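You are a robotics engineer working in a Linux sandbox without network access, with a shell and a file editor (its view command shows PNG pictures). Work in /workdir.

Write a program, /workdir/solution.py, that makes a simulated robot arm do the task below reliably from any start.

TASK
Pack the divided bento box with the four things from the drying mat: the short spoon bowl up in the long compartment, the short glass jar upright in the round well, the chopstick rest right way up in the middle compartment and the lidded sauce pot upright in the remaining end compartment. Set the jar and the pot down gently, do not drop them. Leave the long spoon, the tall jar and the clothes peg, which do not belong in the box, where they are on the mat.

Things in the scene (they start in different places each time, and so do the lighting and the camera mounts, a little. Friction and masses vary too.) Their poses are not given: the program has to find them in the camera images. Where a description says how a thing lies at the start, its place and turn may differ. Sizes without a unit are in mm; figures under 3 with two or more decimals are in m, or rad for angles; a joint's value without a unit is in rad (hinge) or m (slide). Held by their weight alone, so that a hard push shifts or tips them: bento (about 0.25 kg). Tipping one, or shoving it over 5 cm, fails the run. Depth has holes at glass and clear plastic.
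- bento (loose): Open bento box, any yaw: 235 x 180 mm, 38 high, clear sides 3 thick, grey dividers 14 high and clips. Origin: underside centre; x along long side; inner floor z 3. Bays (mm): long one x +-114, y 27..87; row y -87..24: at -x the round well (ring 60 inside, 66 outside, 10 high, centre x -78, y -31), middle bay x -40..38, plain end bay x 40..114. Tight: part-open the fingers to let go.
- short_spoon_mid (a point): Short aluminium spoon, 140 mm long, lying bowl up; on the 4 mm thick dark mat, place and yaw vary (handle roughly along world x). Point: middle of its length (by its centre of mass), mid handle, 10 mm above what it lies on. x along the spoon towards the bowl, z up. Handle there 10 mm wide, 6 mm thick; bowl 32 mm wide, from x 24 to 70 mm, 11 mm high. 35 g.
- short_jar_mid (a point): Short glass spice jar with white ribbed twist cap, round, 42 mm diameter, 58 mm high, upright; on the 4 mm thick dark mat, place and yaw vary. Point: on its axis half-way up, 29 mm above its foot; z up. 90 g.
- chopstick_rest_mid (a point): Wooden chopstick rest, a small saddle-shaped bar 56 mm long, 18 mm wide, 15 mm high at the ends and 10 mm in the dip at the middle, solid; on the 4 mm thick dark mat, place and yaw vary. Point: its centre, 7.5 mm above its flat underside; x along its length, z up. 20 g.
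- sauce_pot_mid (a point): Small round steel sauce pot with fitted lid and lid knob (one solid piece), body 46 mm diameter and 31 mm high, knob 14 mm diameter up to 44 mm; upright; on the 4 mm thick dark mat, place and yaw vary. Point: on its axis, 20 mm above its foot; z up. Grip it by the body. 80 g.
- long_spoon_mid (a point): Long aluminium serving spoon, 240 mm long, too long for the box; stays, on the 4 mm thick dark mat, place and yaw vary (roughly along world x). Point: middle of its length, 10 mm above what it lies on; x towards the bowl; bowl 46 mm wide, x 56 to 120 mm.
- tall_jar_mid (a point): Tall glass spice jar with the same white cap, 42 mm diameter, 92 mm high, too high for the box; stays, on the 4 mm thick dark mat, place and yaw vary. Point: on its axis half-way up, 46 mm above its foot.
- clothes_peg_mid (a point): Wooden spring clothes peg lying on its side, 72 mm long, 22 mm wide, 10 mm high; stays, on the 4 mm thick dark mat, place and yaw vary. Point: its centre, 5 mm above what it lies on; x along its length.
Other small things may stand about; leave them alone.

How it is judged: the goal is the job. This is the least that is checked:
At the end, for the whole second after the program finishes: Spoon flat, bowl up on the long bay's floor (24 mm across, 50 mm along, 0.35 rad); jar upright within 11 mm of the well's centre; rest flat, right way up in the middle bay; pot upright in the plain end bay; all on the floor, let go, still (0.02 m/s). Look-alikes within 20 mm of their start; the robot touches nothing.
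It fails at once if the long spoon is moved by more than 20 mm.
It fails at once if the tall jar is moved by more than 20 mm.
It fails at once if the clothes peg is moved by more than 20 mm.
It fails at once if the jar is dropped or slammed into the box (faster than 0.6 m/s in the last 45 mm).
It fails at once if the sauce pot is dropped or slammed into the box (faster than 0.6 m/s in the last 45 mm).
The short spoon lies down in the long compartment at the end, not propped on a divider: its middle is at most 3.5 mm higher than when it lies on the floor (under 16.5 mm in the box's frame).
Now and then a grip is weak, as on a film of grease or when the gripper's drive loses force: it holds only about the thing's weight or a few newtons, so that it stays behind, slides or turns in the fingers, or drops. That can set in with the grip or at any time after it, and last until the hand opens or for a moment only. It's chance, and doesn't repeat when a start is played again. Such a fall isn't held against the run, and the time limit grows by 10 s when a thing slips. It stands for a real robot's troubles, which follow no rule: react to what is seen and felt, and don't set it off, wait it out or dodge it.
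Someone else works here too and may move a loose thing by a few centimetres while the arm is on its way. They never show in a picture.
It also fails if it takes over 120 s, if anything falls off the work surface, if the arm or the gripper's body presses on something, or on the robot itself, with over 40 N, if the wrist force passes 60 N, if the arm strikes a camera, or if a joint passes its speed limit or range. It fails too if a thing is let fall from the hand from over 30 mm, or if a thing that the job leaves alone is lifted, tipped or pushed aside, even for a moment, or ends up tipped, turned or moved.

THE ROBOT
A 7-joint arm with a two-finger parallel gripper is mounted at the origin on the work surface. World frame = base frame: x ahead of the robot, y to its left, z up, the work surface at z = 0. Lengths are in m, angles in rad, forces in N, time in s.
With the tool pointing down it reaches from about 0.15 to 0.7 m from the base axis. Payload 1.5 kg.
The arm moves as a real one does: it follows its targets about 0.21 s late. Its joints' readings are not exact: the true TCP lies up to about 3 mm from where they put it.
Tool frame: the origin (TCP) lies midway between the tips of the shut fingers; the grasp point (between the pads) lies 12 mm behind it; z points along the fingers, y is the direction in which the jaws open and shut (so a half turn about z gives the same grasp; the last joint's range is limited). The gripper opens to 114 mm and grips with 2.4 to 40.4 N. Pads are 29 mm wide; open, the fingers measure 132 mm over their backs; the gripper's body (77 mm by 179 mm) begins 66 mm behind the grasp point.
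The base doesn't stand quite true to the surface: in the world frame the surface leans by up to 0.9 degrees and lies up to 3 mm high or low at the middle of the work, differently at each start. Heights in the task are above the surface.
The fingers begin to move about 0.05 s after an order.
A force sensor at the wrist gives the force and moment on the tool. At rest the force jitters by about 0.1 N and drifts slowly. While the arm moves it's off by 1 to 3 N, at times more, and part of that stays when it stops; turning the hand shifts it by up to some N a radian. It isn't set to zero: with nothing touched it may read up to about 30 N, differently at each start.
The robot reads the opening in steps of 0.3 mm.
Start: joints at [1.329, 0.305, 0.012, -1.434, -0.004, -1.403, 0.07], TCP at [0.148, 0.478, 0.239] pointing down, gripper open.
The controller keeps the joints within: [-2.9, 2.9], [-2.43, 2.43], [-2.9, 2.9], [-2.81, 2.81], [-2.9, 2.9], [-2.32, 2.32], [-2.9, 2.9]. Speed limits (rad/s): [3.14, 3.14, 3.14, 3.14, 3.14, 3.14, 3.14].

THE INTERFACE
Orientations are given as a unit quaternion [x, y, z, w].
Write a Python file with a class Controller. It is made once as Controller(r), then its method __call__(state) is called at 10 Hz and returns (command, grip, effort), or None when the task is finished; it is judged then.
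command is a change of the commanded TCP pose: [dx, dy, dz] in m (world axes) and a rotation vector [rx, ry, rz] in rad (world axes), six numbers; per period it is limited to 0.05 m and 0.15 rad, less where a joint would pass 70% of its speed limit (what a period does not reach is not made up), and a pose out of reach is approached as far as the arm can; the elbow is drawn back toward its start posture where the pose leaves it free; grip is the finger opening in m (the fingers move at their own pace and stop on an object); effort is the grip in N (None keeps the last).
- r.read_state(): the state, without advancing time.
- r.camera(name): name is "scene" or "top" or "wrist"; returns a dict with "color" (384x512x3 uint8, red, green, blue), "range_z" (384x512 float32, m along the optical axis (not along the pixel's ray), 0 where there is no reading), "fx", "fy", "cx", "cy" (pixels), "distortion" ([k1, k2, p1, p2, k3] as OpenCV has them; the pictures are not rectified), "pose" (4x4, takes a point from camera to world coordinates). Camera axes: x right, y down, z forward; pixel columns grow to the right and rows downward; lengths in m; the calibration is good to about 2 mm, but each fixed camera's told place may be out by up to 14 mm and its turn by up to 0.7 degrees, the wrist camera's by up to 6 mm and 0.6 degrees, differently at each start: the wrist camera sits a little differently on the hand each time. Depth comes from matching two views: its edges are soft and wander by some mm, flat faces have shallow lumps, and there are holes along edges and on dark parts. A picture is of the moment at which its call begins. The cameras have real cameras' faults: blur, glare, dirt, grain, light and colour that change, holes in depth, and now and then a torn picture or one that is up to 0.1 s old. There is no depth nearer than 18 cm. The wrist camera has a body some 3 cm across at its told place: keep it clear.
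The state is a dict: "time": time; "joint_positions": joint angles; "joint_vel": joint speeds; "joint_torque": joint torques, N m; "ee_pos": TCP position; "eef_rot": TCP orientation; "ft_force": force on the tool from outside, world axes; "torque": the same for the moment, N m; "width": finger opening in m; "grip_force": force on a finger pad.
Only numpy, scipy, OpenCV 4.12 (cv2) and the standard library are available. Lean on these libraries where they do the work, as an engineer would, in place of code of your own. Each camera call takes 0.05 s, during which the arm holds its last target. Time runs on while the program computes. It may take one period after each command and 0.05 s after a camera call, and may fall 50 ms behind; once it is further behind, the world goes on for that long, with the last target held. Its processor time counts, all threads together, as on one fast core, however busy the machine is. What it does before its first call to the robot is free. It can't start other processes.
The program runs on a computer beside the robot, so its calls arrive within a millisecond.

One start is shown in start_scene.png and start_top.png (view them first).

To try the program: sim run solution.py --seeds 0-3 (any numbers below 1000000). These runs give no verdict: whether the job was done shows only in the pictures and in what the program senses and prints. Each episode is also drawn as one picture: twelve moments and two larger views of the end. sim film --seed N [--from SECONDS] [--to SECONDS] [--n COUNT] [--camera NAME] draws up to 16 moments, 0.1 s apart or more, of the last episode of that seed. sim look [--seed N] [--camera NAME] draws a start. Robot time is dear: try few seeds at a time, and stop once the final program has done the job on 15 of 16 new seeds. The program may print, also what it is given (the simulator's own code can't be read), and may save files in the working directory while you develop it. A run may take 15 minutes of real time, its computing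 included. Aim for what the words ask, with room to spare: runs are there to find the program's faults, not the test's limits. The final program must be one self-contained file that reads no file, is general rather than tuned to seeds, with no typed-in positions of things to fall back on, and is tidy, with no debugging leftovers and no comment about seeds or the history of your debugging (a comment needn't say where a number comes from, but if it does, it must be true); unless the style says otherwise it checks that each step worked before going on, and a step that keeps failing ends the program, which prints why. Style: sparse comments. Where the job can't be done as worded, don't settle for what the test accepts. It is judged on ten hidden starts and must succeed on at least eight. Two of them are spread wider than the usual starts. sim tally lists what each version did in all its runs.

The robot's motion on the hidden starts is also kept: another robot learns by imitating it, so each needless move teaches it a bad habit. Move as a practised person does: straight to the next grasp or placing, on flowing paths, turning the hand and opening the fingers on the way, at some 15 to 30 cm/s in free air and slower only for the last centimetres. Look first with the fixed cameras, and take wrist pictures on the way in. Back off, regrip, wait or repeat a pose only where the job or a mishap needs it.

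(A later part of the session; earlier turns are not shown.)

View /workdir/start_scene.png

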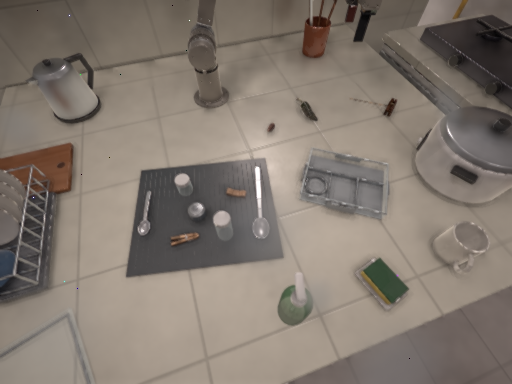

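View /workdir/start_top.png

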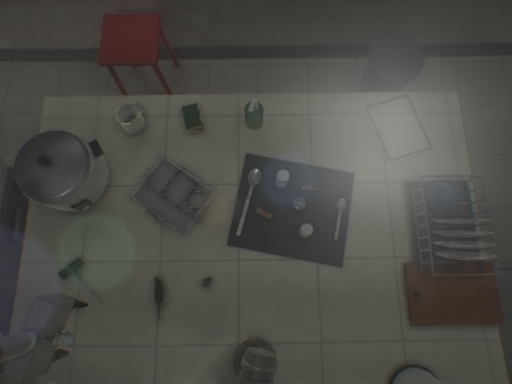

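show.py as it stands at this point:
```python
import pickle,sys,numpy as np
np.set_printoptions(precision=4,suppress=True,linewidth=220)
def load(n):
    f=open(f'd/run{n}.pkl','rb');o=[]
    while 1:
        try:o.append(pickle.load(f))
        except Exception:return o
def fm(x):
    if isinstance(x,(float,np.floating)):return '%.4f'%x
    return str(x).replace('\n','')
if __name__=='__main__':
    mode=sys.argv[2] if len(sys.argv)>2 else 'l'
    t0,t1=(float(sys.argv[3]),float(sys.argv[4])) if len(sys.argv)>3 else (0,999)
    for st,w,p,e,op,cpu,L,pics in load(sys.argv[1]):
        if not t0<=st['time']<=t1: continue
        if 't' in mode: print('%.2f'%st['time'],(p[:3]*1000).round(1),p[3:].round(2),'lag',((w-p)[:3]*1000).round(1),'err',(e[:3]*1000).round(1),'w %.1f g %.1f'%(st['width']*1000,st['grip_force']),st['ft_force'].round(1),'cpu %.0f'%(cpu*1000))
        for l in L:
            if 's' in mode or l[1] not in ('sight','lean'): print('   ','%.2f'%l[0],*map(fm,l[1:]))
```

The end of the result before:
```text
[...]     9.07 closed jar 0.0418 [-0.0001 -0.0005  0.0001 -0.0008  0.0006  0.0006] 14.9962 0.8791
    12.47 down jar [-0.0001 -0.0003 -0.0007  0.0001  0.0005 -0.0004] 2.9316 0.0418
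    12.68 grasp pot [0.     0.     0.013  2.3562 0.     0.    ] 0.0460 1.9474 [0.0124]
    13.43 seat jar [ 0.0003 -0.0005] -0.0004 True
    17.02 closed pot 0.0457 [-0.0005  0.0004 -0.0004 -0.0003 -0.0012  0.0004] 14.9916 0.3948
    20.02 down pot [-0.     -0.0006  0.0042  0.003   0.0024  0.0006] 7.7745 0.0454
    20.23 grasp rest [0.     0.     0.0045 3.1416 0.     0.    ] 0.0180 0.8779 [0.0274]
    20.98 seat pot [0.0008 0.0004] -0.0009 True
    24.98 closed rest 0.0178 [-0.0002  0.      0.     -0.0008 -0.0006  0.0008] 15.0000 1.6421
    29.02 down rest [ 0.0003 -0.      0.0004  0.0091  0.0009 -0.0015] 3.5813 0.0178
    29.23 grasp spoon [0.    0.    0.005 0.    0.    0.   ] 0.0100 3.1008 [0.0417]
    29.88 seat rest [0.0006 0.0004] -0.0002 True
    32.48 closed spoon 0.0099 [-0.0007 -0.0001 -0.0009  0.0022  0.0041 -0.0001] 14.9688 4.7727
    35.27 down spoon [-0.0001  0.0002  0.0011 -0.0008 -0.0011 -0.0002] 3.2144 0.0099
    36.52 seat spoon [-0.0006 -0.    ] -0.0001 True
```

```bash
cd /workdir; python3 show.py 2 t 18.9 22 | cut -c1-140; echo; python3 show.py 7 t 4.8 7.6| cut -c1-140; echo; python3 show.py 3 ts 23.9 27.2| cut -c1-140; sim film --seed 3 --from 25.2 --to 26.8 --n 12 --camera wrist
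```

```text
18.98 [492.3 253.1  14.1] [ 0.37  0.   -0.  ] lag [ 0.3  0.2 -0.5] err [2.6 1.4 2.2] w 33.9 g 0.0 [ -1.3  -5.7 -20.2] cpu 2
19.07 [492.2 253.   13.8] [ 0.37  0.   -0.  ] lag [ 0.4  0.3 -0.1] err [2.6 1.4 2.2] w 22.7 g 0.0 [ -1.6  -6.  -20.2] cpu 1
19.18 [492.1 253.   13.6] [ 0.37  0.   -0.  ] lag [0.4 0.3 0. ] err [2.6 1.4 2.2] w 17.4 g 15.0 [ -1.6  -5.7 -19. ] cpu 1
19.27 [492.1 253.1  13.6] [ 0.37  0.   -0.  ] lag [0.4 0.3 5.4] err [2.5 1.3 2.2] w 17.4 g 15.0 [ -1.3  -5.9 -18.5] cpu 10
    19.27 closed rest 0.0174 [-0.0004 -0.0003  0.      0.0011  0.0005 -0.0003] 14.9999 1.3798
    19.27 path [ 0.4588 -0.2158  0.0076  0.5868  0.      0.    ] 0.1375 2.4890 2.0390 3.2390 0.1081
19.38 [491.7 252.8  13.3] [ 0.37  0.   -0.  ] lag [ 0.8 -0.5 19.7] err [2.2 1.1 2. ] w 18.1 g 1.5 [ -1.4  -6.  -20.4] cpu 3
19.48 [490.2 252.   13.4] [ 0.37  0.01 -0.  ] lag [ 1.9 -5.1 38.5] err [1.7 0.8 1.5] w 18.1 g 0.5 [ -1.7  -6.  -20.4] cpu 2
19.57 [489.3 251.3  18.4] [ 0.37  0.01 -0.  ] lag [  2.1 -14.2  54. ] err [1.5 0.7 1.3] w 16.1 g 0.0 [ -1.4  -6.2 -21.7] cpu 2
19.68 [490.3 250.7  32.6] [ 0.38  0.01 -0.  ] lag [  1.1 -13.6  45.2] err [1.4 0.7 1.2] w 2.3 g 0.0 [ -1.1  -5.9 -20.5] cpu 3
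19.77 [491.3 246.1  50.8] [ 0.38  0.   -0.  ] lag [ 0.1 -9.  41.2] err [1.4 0.7 1.2] w 3.3 g 0.0 [ -1.2  -6.5 -19.5] cpu 1
19.88 [492.1 241.1  65.5] [ 0.38  0.   -0.  ] lag [-0.7 -4.  46.2] err [1.4 0.8 1.2] w 11.8 g 0.0 [ -1.8  -5.8 -20.1] cpu 2
19.98 [492.5 237.6  78.3] [ 0.38  0.   -0.  ] lag [-1.1 -0.5 55.1] err [1.5 0.7 1.3] w 14.1 g 0.0 [ -1.6  -6.7 -20.4] cpu 2
20.07 [492.7 236.4  93.8] [ 0.38  0.   -0.  ] lag [-1.3  0.7 60.4] err [1.5 0.7 1.3] w 14.1 g 0.0 [ -1.5  -6.4 -20. ] cpu 2
20.18 [492.6 236.7 112.3] [ 0.38 -0.   -0.  ] lag [-3.5  0.1 58.3] err [1.5 0.7 1.3] w 14.1 g 0.0 [ -0.7  -5.9 -20.6] cpu 2
20.27 [492.3 237.6 132.3] [ 0.38 -0.   -0.  ] lag [-10.7  -1.6  47. ] err [1.6 0.7 1.4] w 14.1 g 0.0 [ -0.9  -5.7 -20.4] cpu 1
20.38 [491.7 236.9 151.1] [ 0.38 -0.   -0.  ] lag [-20.4  -1.9  28.9] err [1.6 0.7 1.4] w 14.1 g 0.0 [ -0.7  -6.2 -20.3] cpu 2
20.48 [488.7 235.1 165.7] [ 0.38 -0.   -0.  ] lag [-28.4  -1.2  14.3] err [1.6 0.6 1.4] w 14.1 g 0.0 [ -0.8  -5.4 -19.4] cpu 2
20.57 [483.3 234.2 175.6] [ 0.37 -0.01 -0.  ] lag [-32.5  -1.3   4.4] err [1.8 0.5 1.6] w 14.1 g 0.0 [ -1.4  -6.4 -20.3] cpu 2
20.68 [473.4 235.5 179.7] [ 0.38 -0.01  0.  ] lag [-28.6  -3.2   0.3] err [2.  0.5 1.7] w 14.1 g 0.0 [ -1.3  -5.5 -20. ] cpu 1
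20.77 [461.8 236.2 180.6] [ 0.38 -0.    0.  ] lag [-18.   -4.   -0.6] err [1.9 0.7 1.8] w 14.1 g 0.0 [ -1.2  -5.7 -20.2] cpu 1
20.88 [453.  235.6 180.7] [ 0.38 -0.    0.  ] lag [-9.1 -3.4 -0.7] err [1.9 0.9 1.9] w 14.1 g 0.0 [ -1.7  -6.2 -20. ] cpu 1
20.98 [446.7 233.4 180.7] [ 0.38  0.   -0.  ] lag [-2.9 -1.3 -0.7] err [1.5 1.1 2.1] w 14.1 g 0.0 [ -1.1  -6.1 -19.8] cpu 35
21.12 [445.4 233.1 180.3] [ 0.38 -0.    0.  ] lag [  4.7   1.5 -10.8] err [1.8 1.3 2.1] w 14.1 g 0.0 [ -1.4  -6.  -20. ] cpu 80
    21.18 grasp rest [0.     0.     0.0045 0.     0.     0.    ] 0.0180 0.1908 [0.0256]
    21.18 path [0.4903 0.2506 0.0142 0.3659 0.     0.    ] 0.0000 0.6546 0.4618 1.8146 0.1392
21.32 [445.4 232.7 179.9] [ 0.38 -0.    0.  ] lag [ 18.9   7.5 -30. ] err [2.3 1.4 2. ] w 16.8 g 0.0 [ -1.5  -5.9 -20.1] cpu 52
21.48 [447.8 233.4 175.8] [ 0.38 -0.    0.  ] lag [ 31.7  12.9 -36.6] err [2.3 1.3 2.4] w 31.9 g 0.0 [ -1.6  -6.2 -19. ] cpu 58
21.62 [456.4 238.  159. ] [0.37 0.   0.  ] lag [ 32.6  12.1 -27.5] err [2.2 1.3 2.3] w 44.7 g 0.0 [ -2.5  -5.3 -20.4] cpu 63
21.77 [471.6 242.9 145.6] [ 0.36 -0.   -0.  ] lag [ 18.4   7.6 -35.4] err [2.3 1.3 2.3] w 46.1 g 0.0 [ -1.2  -6.1 -19.9] cpu 60
21.93 [483.5 247.1 135.6] [ 0.35 -0.   -0.  ] lag [  6.8   3.4 -53.3] err [2.3 1.3 2.1] w 46.1 g 0.0 [ -1.1  -6.  -19.2] cpu 66

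4.83 [548.1  11.5  36.1] [1.31 0.   0.  ] lag [0.1 0.4 0.6] err [ 2.4 -0.7  0.3] w 57.9 g 0.0 [  3.7 -13.    1.5] cpu 1
4.92 [547.8  11.6  35.4] [1.31 0.   0.  ] lag [0.4 0.3 1.3] err [ 2.4 -0.7  0.3] w 46.7 g 0.0 [  3.8 -13.1   1.7] cpu 1
5.03 [547.9  11.5  35.2] [1.31 0.   0.  ] lag [0.2 0.4 1.6] err [ 2.4 -0.7  0.3] w 41.8 g 15.0 [  3.8 -12.9   4.6] cpu 2
5.12 [547.9  11.5  35.2] [1.31 0.   0.  ] lag [0.2 0.4 6.9] err [ 2.3 -0.8 -0.3] w 41.8 g 15.0 [  3.7 -13.    4.4] cpu 16
    5.12 closed jar 0.0418 [-0.0002 -0.0004 -0.0015 -0.0008  0.0019  0.0024] 14.9975 3.0977
    5.12 path [0.5954 0.4161 0.0305 1.4272 0.     0.    ] 0.1194 2.1546 1.7046 2.9046 0.1080
5.22 [547.8  11.6  35. ] [1.31 0.   0.  ] lag [ 0.6  2.  20.4] err [ 2.2 -0.8 -0.8] w 41.8 g 3.0 [  4.1 -13.1   1.4] cpu 2
5.33 [547.2  11.9  37.1] [1.31 0.   0.  ] lag [ 2.   8.9 35.5] err [ 2.  -0.8 -0.9] w 41.8 g 2.6 [  4.1 -13.2   0.8] cpu 2
5.42 [544.6  12.4  43.7] [1.31 0.   0.01] lag [ 6.  20.4 46.1] err [ 1.7 -0.8 -1. ] w 41.8 g 2.6 [  3.5 -13.2   0.3] cpu 2
5.53 [545.5  14.4  57. ] [1.31 0.   0.01] lag [ 7.  34.6 46. ] err [ 1.6 -0.8 -1. ] w 41.8 g 2.6 [  3.6 -12.7   1.8] cpu 2
5.62 [547.5  18.4  72.9] [1.3 0.  0. ] lag [ 4.3 27.5 35.4] err [ 1.6 -0.9 -0.9] w 27.6 g 0.0 [  4.  -15.    0.9] cpu 5
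5.72 [550.7  30.6  87.8] [ 1.31 -0.   -0.  ] lag [-0.7  6.8 34. ] err [ 1.6 -1.  -0.9] w 18.8 g 0.0 [  3.2 -12.7   1.5] cpu 2
5.83 [551.5  42.5  99.2] [ 1.32 -0.   -0.  ] lag [ -4.2 -16.9  40.4] err [ 1.6 -0.9 -0.8] w 28.6 g 0.0 [  2.9 -11.7   1.7] cpu 2
5.92 [550.8  41.  110.2] [ 1.32 -0.   -0.  ] lag [ -6.5 -29.2  47.5] err [ 1.6 -1.  -0.7] w 37.8 g 0.0 [  3.7 -13.    0.4] cpu 3
6.03 [549.5  35.5 124.2] [ 1.32 -0.   -0.  ] lag [ -8.3 -37.8  48.2] err [ 1.6 -0.9 -0.7] w 39.5 g 0.0 [  4.  -12.4   1.3] cpu 2
6.12 [547.6  24.9 140.4] [ 1.32 -0.   -0.  ] lag [ -9.2 -39.9  39.3] err [ 1.6 -1.  -0.6] w 39.5 g 0.0 [  3.6 -12.9   0.7] cpu 2
6.22 [545.1  12.4 156.5] [ 1.32 -0.   -0.  ] lag [ -8.9 -37.1  23.5] err [ 1.6 -1.  -0.6] w 39.5 g 0.0 [  3.1 -12.5   2. ] cpu 1
6.33 [542.5  -0.4 169.1] [ 1.32 -0.   -0.  ] lag [ -7.4 -29.3  10.9] err [ 1.6 -1.  -0.5] w 39.5 g 0.0 [  3.7 -13.2   2.2] cpu 1
6.42 [539.9 -12.1 176. ] [ 1.32 -0.   -0.  ] lag [ -4.8 -17.9   4. ] err [ 1.7 -1.  -0.5] w 39.5 g 0.0 [  3.9 -12.8   2.1] cpu 1
6.53 [537.8 -22.  178.9] [ 1.32 -0.   -0.  ] lag [-2.7 -8.1  1.1] err [ 1.7 -1.1 -0.4] w 39.5 g 0.0 [  3.7 -12.9   1.5] cpu 1
6.62 [536.8 -29.9 180.5] [ 1.31  0.   -0.  ] lag [-1.7 -0.2 -0.5] err [ 1.9 -2.  -0.1] w 39.5 g 0.0 [  4.  -14.8   2.2] cpu 40
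6.78 [536.8 -29.8 181.3] [ 1.32 -0.   -0.  ] lag [ -0.4   6.1 -10.7] err [ 2.4 -1.9  0.4] w 39.5 g 0.0 [  3.8 -13.3   1.5] cpu 52
    6.83 grasp jar [0.    0.    0.029 1.309 0.    0.   ] 0.0420 0.1054 [0.0268]
    6.83 path [0.544  0.0115 0.0366 1.309  0.     0.    ] 0.0000 0.6039 0.3373 1.6685 0.1586
6.97 [536.8 -26.4 181. ] [ 1.33 -0.   -0.  ] lag [  2.7  17.1 -22. ] err [ 2.9 -0.4  0.6] w 42.1 g 0.0 [  3.8 -12.8   2.3] cpu 74
7.12 [536.5 -25.5 177.1] [ 1.32 -0.   -0.01] lag [  6.1  30.5 -23.8] err [ 2.9 -0.5  1. ] w 57.2 g 0.0 [  3.5 -13.1   2. ] cpu 58
7.28 [537.6 -18.1 167.2] [ 1.31 -0.   -0.  ] lag [  6.4  29.9 -33.6] err [ 2.8 -0.7  1.1] w 69.1 g 0.0 [  4.3 -13.    2.2] cpu 52
7.42 [541.1  -3.  157.5] [ 1.31 -0.   -0.  ] lag [  3.   14.9 -51.3] err [ 2.8 -0.7  1.1] w 70.1 g 0.0 [  3.7 -13.6   1.8] cpu 59
7.58 [543.    9.  141.8] [ 1.32 -0.    0.  ] lag [  1.3   3.1 -63.3] err [ 2.8 -0.5  1. ] w 70.1 g 0.0 [  3.8 -12.7   2.1] cpu 64

23.90 [522.6 124.7 112.6] [ 0.53 -0.01 -0.  ] lag [-37.2  71.9  -3.3] err [1.2 0.7 1.7] w 55.6 g 14.0 [7.7 0.3 0.7] cpu 1
24.00 [510.9 150.1 112.5] [ 0.53 -0.01 -0.  ] lag [-38.5  75.3  -3.3] err [1.2 0.7 1.7] w 55.6 g 14.0 [ 7.4 -0.3 -0.4] cpu 86
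    24.05 sight box [0.4398 0.2907] 0.5347 0.3145 0.3866 0.3120 0.0019
24.15 [495.4 183.4 112.4] [ 0.52 -0.01  0.  ] lag [-33.1  63.8 -14.6] err [1.3 0.8 1.8] w 55.6 g 14.0 [ 6.6 -0.6  0.1] cpu 84
    24.20 sight box [0.4396 0.2929] 0.5207 0.5242 0.3541 0.7009 0.0014
24.30 [483.2 209.5 112.2] [ 0.52 -0.01 -0.  ] lag [-27.4  51.5 -38.4] err [1.3 0.9 1.9] w 55.6 g 14.0 [ 7.  -0.6  0.5] cpu 65
    24.35 sight box [0.4395 0.2932] 0.5274 0.4647 0.3281 0.5357 0.0011
24.45 [471.9 235.5 108.2] [ 0.52 -0.01 -0.  ] lag [-18.2  30.  -61.1] err [1.5 0.9 2.1] w 55.6 g 14.0 [ 6.8 -1.5  1.5] cpu 76
    24.50 sight box [0.4394 0.2932] 0.5311 0.4150 0.3054 0.5402 0.0007
24.60 [462.5 253.9  90.2] [ 0.52 -0.01  0.  ] lag [ -8.8  11.6 -62.3] err [1.5 1.  2.3] w 55.6 g 14.0 [ 6.8 -0.6  1.6] cpu 71
    24.65 sight box [0.4395 0.2937] 0.5246 0.4528 0.5031 0.5456 0.0003
24.75 [457.  263.6  65.1] [ 0.52 -0.01  0.  ] lag [ -3.4   2.  -46.6] err [1.6 1.1 2.4] w 55.6 g 14.0 [ 7.3 -0.8  0.3] cpu 61
    24.80 sight box [0.4391 0.2932] 0.5289 0.4266 0.3750 0.4804 -0.0002
24.90 [455.  267.2  43.2] [ 0.53 -0.01  0.  ] lag [ -1.3  -1.7 -29. ] err [1.6 1.3 2.5] w 55.6 g 14.0 [ 7.1 -0.6  0.3] cpu 2
25.00 [454.7 266.9  31.7] [ 0.53 -0.01  0.  ] lag [ -1.1  -1.4 -20.6] err [1.7 1.4 2.7] w 55.6 g 14.0 [7.1 0.  0.4] cpu 3
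25.10 [454.4 265.7  22.7] [ 0.53 -0.   -0.  ] lag [ -0.8  -0.1 -13.4] err [1.7 1.4 2.7] w 55.6 g 14.0 [ 7.3 -0.2 -0.1] cpu 2
25.20 [454.6 264.2  16.5] [ 0.53 -0.   -0.  ] lag [-1.   1.4 -8. ] err [1.9 1.1 2.7] w 55.6 g 14.0 [ 6.9 -0.4  0.2] cpu 2
25.30 [455.  262.7  12.5] [ 0.53  0.   -0.  ] lag [-1.4  2.8 -4. ] err [2.2 0.4 2.6] w 55.6 g 14.0 [ 7.5 -1.3  0.3] cpu 3
25.40 [454.1 263.8  10. ] [ 0.53  0.   -0.  ] lag [-0.5  1.8 -2.5] err [2.2 0.1 2.5] w 55.6 g 14.0 [ 7.2 -0.5  0.2] cpu 1
25.50 [453.5 264.7   8.8] [ 0.53  0.   -0.  ] lag [ 0.1  0.8 -2.3] err [2.1 0.1 2.4] w 55.6 g 14.0 [ 7.  -0.9  0. ] cpu 2
25.60 [453.2 265.4   8. ] [ 0.53  0.   -0.  ] lag [ 0.4  0.1 -2.5] err [2.  0.2 2.3] w 55.6 g 14.0 [ 7.1 -0.9  1. ] cpu 2
25.70 [453.3 265.6   7.5] [ 0.53  0.   -0.  ] lag [ 0.3 -0.1 -3. ] err [1.9 0.3 2.4] w 55.9 g 14.0 [ 7.1 -1.3  1.9] cpu 1
25.80 [453.4 265.8   6.6] [ 0.53  0.   -0.  ] lag [ 0.2 -0.2 -3.2] err [1.9 0.3 2.4] w 55.9 g 14.0 [ 7.3 -0.9  2. ] cpu 1
25.90 [453.4 265.9   5.5] [ 0.53 -0.   -0.  ] lag [ 0.2 -0.4 -3. ] err [1.9 0.4 2.4] w 55.9 g 14.0 [ 7.3 -1.2  2. ] cpu 2
26.00 [453.4 266.    4.4] [ 0.53 -0.    0.  ] lag [ 0.2 -0.4 -2.9] err [1.8 0.5 2.3] w 55.9 g 14.0 [ 7.3 -0.8  1.5] cpu 1
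26.10 [453.3 265.9   3.3] [0.53 0.   0.  ] lag [ 0.3 -0.4 -2.8] err [1.7 0.6 2.2] w 55.9 g 14.0 [ 7.4 -0.5  1.5] cpu 2
26.20 [453.2 265.8   2.3] [0.53 0.   0.  ] lag [ 0.4 -0.3  1. ] err [1.7 0.6 2.2] w 55.9 g 14.0 [ 7.4 -0.7  1.8] cpu 2
    26.20 down rest [-0.0004  0.0003 -0.0062  0.001   0.0005  0.0004] 1.3593 0.0559
26.30 [452.9 266.2   1.4] [0.53 0.   0.  ] lag [ 0.7 -0.7  1.8] err [1.7 0.6 2.2] w 58.2 g 3.7 [6.1 0.9 5.8] cpu 1
26.40 [451.1 269.1   1.5] [0.54 0.   0.  ] lag [ 2.5 -3.5  6.4] err [0.8 1.9 2.1] w 67.8 g 2.3 [6.1 0.7 4.5] cpu 15
    26.40 grasp spoon [0.    0.    0.005 0.    0.    0.   ] 0.0100 2.5634 [0.05]
    26.40 path [ 0.5308 -0.037   0.0096 -0.2729  0.      0.    ] 0.3098 1.9459 1.4959 2.8378 0.1331
26.50 [451.3 268.3   1.5] [0.54 0.   0.  ] lag [ 2.3 -2.7 18.6] err [0.3 2.4 1.7] w 71.1 g 1.0 [6.7 0.9 2.4] cpu 3
26.60 [450.2 265.3   1.6] [ 0.54  0.01 -0.  ] lag [ 3.4  0.3 36.3] err [-0.4  2.   1. ] w 71.4 g 0.0 [ 7.7 -0.7  0.2] cpu 2
26.70 [449.5 262.2   7. ] [ 0.53  0.02 -0.  ] lag [ 4.8  0.7 51.9] err [-0.6  1.6  0.7] w 71.7 g 0.0 [ 6.7 -0.6 -0.3] cpu 2
26.80 [453.8 261.6  20.6] [ 0.52  0.01 -0.  ] lag [ 2.7 -7.4 60.2] err [-0.6  1.5  0.7] w 71.7 g 0.0 [ 8.4 -0.1 -0.3] cpu 2
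26.90 [455.3 260.9  38.2] [ 0.52  0.   -0.  ] lag [  4.7 -20.5  63.1] err [-0.5  1.4  0.7] w 71.7 g 0.0 [ 7.3 -0.5 -0.8] cpu 2
27.00 [455.9 258.9  58. ] [ 0.51  0.   -0.  ] lag [  8.8 -36.8  60.4] err [-0.5  1.4  0.7] w 71.7 g 0.0 [ 7.9 -1.2 -0.1] cpu 2
27.10 [458.3 251.3  78.6] [ 0.49  0.   -0.  ] lag [ 15.  -62.9  53.9] err [-0.5  1.3  0.8] w 71.7 g 0.0 [ 7.8 -0.4 -0.7] cpu 26
    27.15 sight rest [0.4556 0.2609] 5.2444 0.8925 0.9770 0.0144 0.0030
    27.15 lean rest [ 0.0014 -0.0885  0.0141] 0.0143
    27.15 seat rest [-0.0013 -0.005 ] -0.0003 True
    27.15 lean rest [ 0.0014 -0.0885  0.0141] 0.0143
picture: /workdir/pics/part_1_3.png
```

View /workdir/pics/part_1_3.png

```bash
cd /workdir; cat > gf.py <<'E'
from show import *
for n in sys.argv[1:]:
    o=[];last=None
    for d in load(n):
        s=d[0]
        if d[4]==0 and s['grip_force']>0:
            k=(round(s['grip_force']*2)/2,round(s['width']*1000))
            if k!=last: o.append('%.1fs z%d:%.1fN/%.1f'%(s['time'],s['ee_pos'][2]*1000,s['grip_force'],s['width']*1000))
            last=k
    print(n,*o,sep='  ')
E
python3 gf.py 0 1 2 3 4 5 6 7; python3 show.py 5 t 23.9 25.6| cut -c1-140
```

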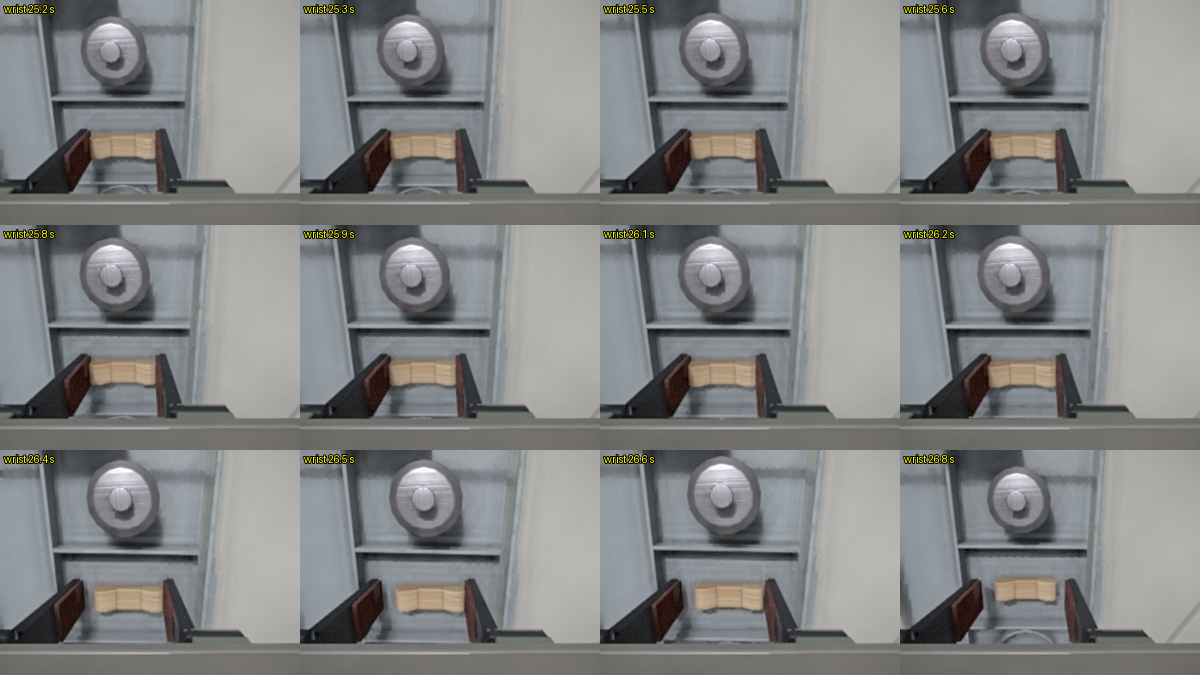

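```text
0  3.5s z37:15.0N/41.8  12.8s z21:15.0N/45.7  21.7s z11:15.0N/17.8  29.7s z10:15.0N/9.9
1  5.4s z30:15.0N/41.8  12.3s z15:15.0N/45.7  20.2s z10:15.0N/55.6  29.4s z5:15.0N/9.9
2  4.8s z37:15.0N/41.8  7.0s z95:9.1N/41.8  7.1s z90:15.0N/41.8  11.7s z20:15.0N/45.7  19.2s z13:15.0N/17.4  19.4s z13:1.5N/18.1  19.5s z13:0.5N/18.1  23.5s z13:15.0N/17.4  31.6s z14:15.0N/9.5
3  5.7s z30:15.0N/41.8  13.6s z14:15.0N/45.7  22.1s z10:15.0N/55.6  22.3s z10:14.1N/55.6  29.6s z9:0.1N/14.5  29.6s z8:15.0N/9.9
4  4.2s z38:15.0N/41.8  11.4s z22:15.0N/45.7  19.7s z11:15.0N/17.8  26.8s z13:15.0N/9.9
5  6.1s z32:15.0N/41.8  13.9s z17:15.0N/45.7  20.8s z7:15.0N/55.6  21.3s z24:11.4N/55.9  21.4s z42:10.4N/55.9  29.5s z4:15.0N/9.9
6  4.6s z35:15.0N/41.8  12.0s z21:15.0N/45.7  21.0s z12:15.0N/17.8  28.7s z11:15.0N/9.9
7  5.0s z35:15.0N/41.8  5.2s z34:3.0N/41.8  5.3s z37:2.6N/41.8  9.0s z36:15.0N/41.8  16.9s z19:15.0N/45.7  17.8s z105:9.1N/45.7  17.9s z112:15.1N/45.4  24.9s z8:15.0N/17.8  32.4s z12:15.0N/9.9
23.97 [433.8 265.6  27.7] [ 1.8 -0.  -0. ] lag [ -0.8  -1.  -14. ] err [4.5 1.1 1.9] w 55.9 g 10.4 [  2.  -17.3  -3.1] cpu 2
24.07 [433.5 264.8  21.6] [ 1.8  0.  -0. ] lag [-0.5 -0.2 -8.8] err [4.5 1.2 2. ] w 55.9 g 10.4 [  2.5 -17.4  -3.5] cpu 2
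24.17 [433.1 264.5  17.6] [ 1.8  0.  -0. ] lag [-0.1  0.1 -4.9] err [4.6 1.1 2. ] w 55.9 g 10.4 [  2.3 -17.4  -3.3] cpu 2
24.27 [432.8 264.4  15.2] [1.8 0.  0. ] lag [ 0.1  0.2 -3.4] err [4.5 1.  2.1] w 55.9 g 10.4 [  2.4 -17.4  -3.4] cpu 2
24.37 [432.7 264.4  13.8] [1.8 0.  0. ] lag [ 0.3  0.3 -3.1] err [4.4 1.  2.1] w 55.9 g 10.4 [  2.3 -17.4  -3.3] cpu 1
24.47 [432.7 264.4  12.9] [1.8 0.  0. ] lag [ 0.3  0.2 -3.2] err [4.3 0.9 2.1] w 55.9 g 10.4 [  2.6 -17.2  -3.6] cpu 1
24.57 [432.7 264.4  12. ] [1.8 0.  0. ] lag [ 0.3  0.2 -3.3] err [4.3 0.9 2.2] w 55.9 g 10.4 [  2.3 -17.4  -2.5] cpu 1
24.67 [432.7 264.4  11. ] [1.8 0.  0. ] lag [ 0.3  0.2 -3.3] err [4.2 0.8 2.2] w 55.9 g 10.4 [  2.4 -17.3  -2.3] cpu 1
24.77 [432.7 264.4   9.9] [1.8 0.  0. ] lag [ 0.3  0.2 -3.2] err [4.1 0.8 2.2] w 55.9 g 10.4 [  2.4 -17.2  -2.2] cpu 1
24.87 [432.7 264.5   8.8] [1.79 0.   0.  ] lag [ 0.3  0.2 -3.1] err [4.1 0.8 2.2] w 55.9 g 10.4 [  2.5 -17.6  -2.3] cpu 2
24.97 [432.7 264.4   7.8] [1.79 0.   0.  ] lag [ 0.3  0.2 -3. ] err [4.  0.7 2.1] w 55.9 g 10.4 [  2.4 -17.2  -2. ] cpu 1
25.07 [432.7 264.5   6.7] [1.79 0.   0.  ] lag [0.3 0.2 1. ] err [4.  0.7 2.1] w 55.9 g 10.4 [  2.4 -17.2  -2.2] cpu 2
    25.07 down rest [-0.0003 -0.0002 -0.006  -0.      0.0002  0.0008] 0.7566 0.0559
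25.17 [432.  264.    6.3] [1.8 0.  0. ] lag [0.9 0.6 1.3] err [4.  0.7 2.1] w 58.2 g 2.6 [  1.6 -17.8   2.1] cpu 0
25.27 [431.3 264.    6.4] [1.8 0.  0. ] lag [1.7 0.6 6. ] err [3.4 0.5 2.2] w 67.8 g 3.3 [  1.  -17.6   3.5] cpu 13
    25.27 grasp spoon [0.    0.    0.005 0.    0.    0.   ] 0.0100 3.9690 [0.05]
    25.27 path [ 0.5549 -0.251   0.009   0.115   0.      0.    ] 0.1702 2.8193 2.3693 3.7113 0.1325
25.37 [431.2 263.9   6.4] [1.8 0.  0. ] lag [ 1.8  0.5 18.7] err [3.  0.3 2. ] w 71.1 g 2.7 [  1.4 -17.1   2.4] cpu 3
25.47 [431.  263.9   6.6] [1.8 0.  0. ] lag [ 2.8 -2.9 36.7] err [2.6 0.2 1.3] w 71.4 g 0.7 [  2.2 -17.   -2.1] cpu 2
25.57 [430.  262.5  11.4] [1.8  0.   0.01] lag [ 5.5 -8.8 53.1] err [2.4 0.  1.1] w 71.7 g 0.0 [  2.7 -16.8  -4.1] cpu 2
```

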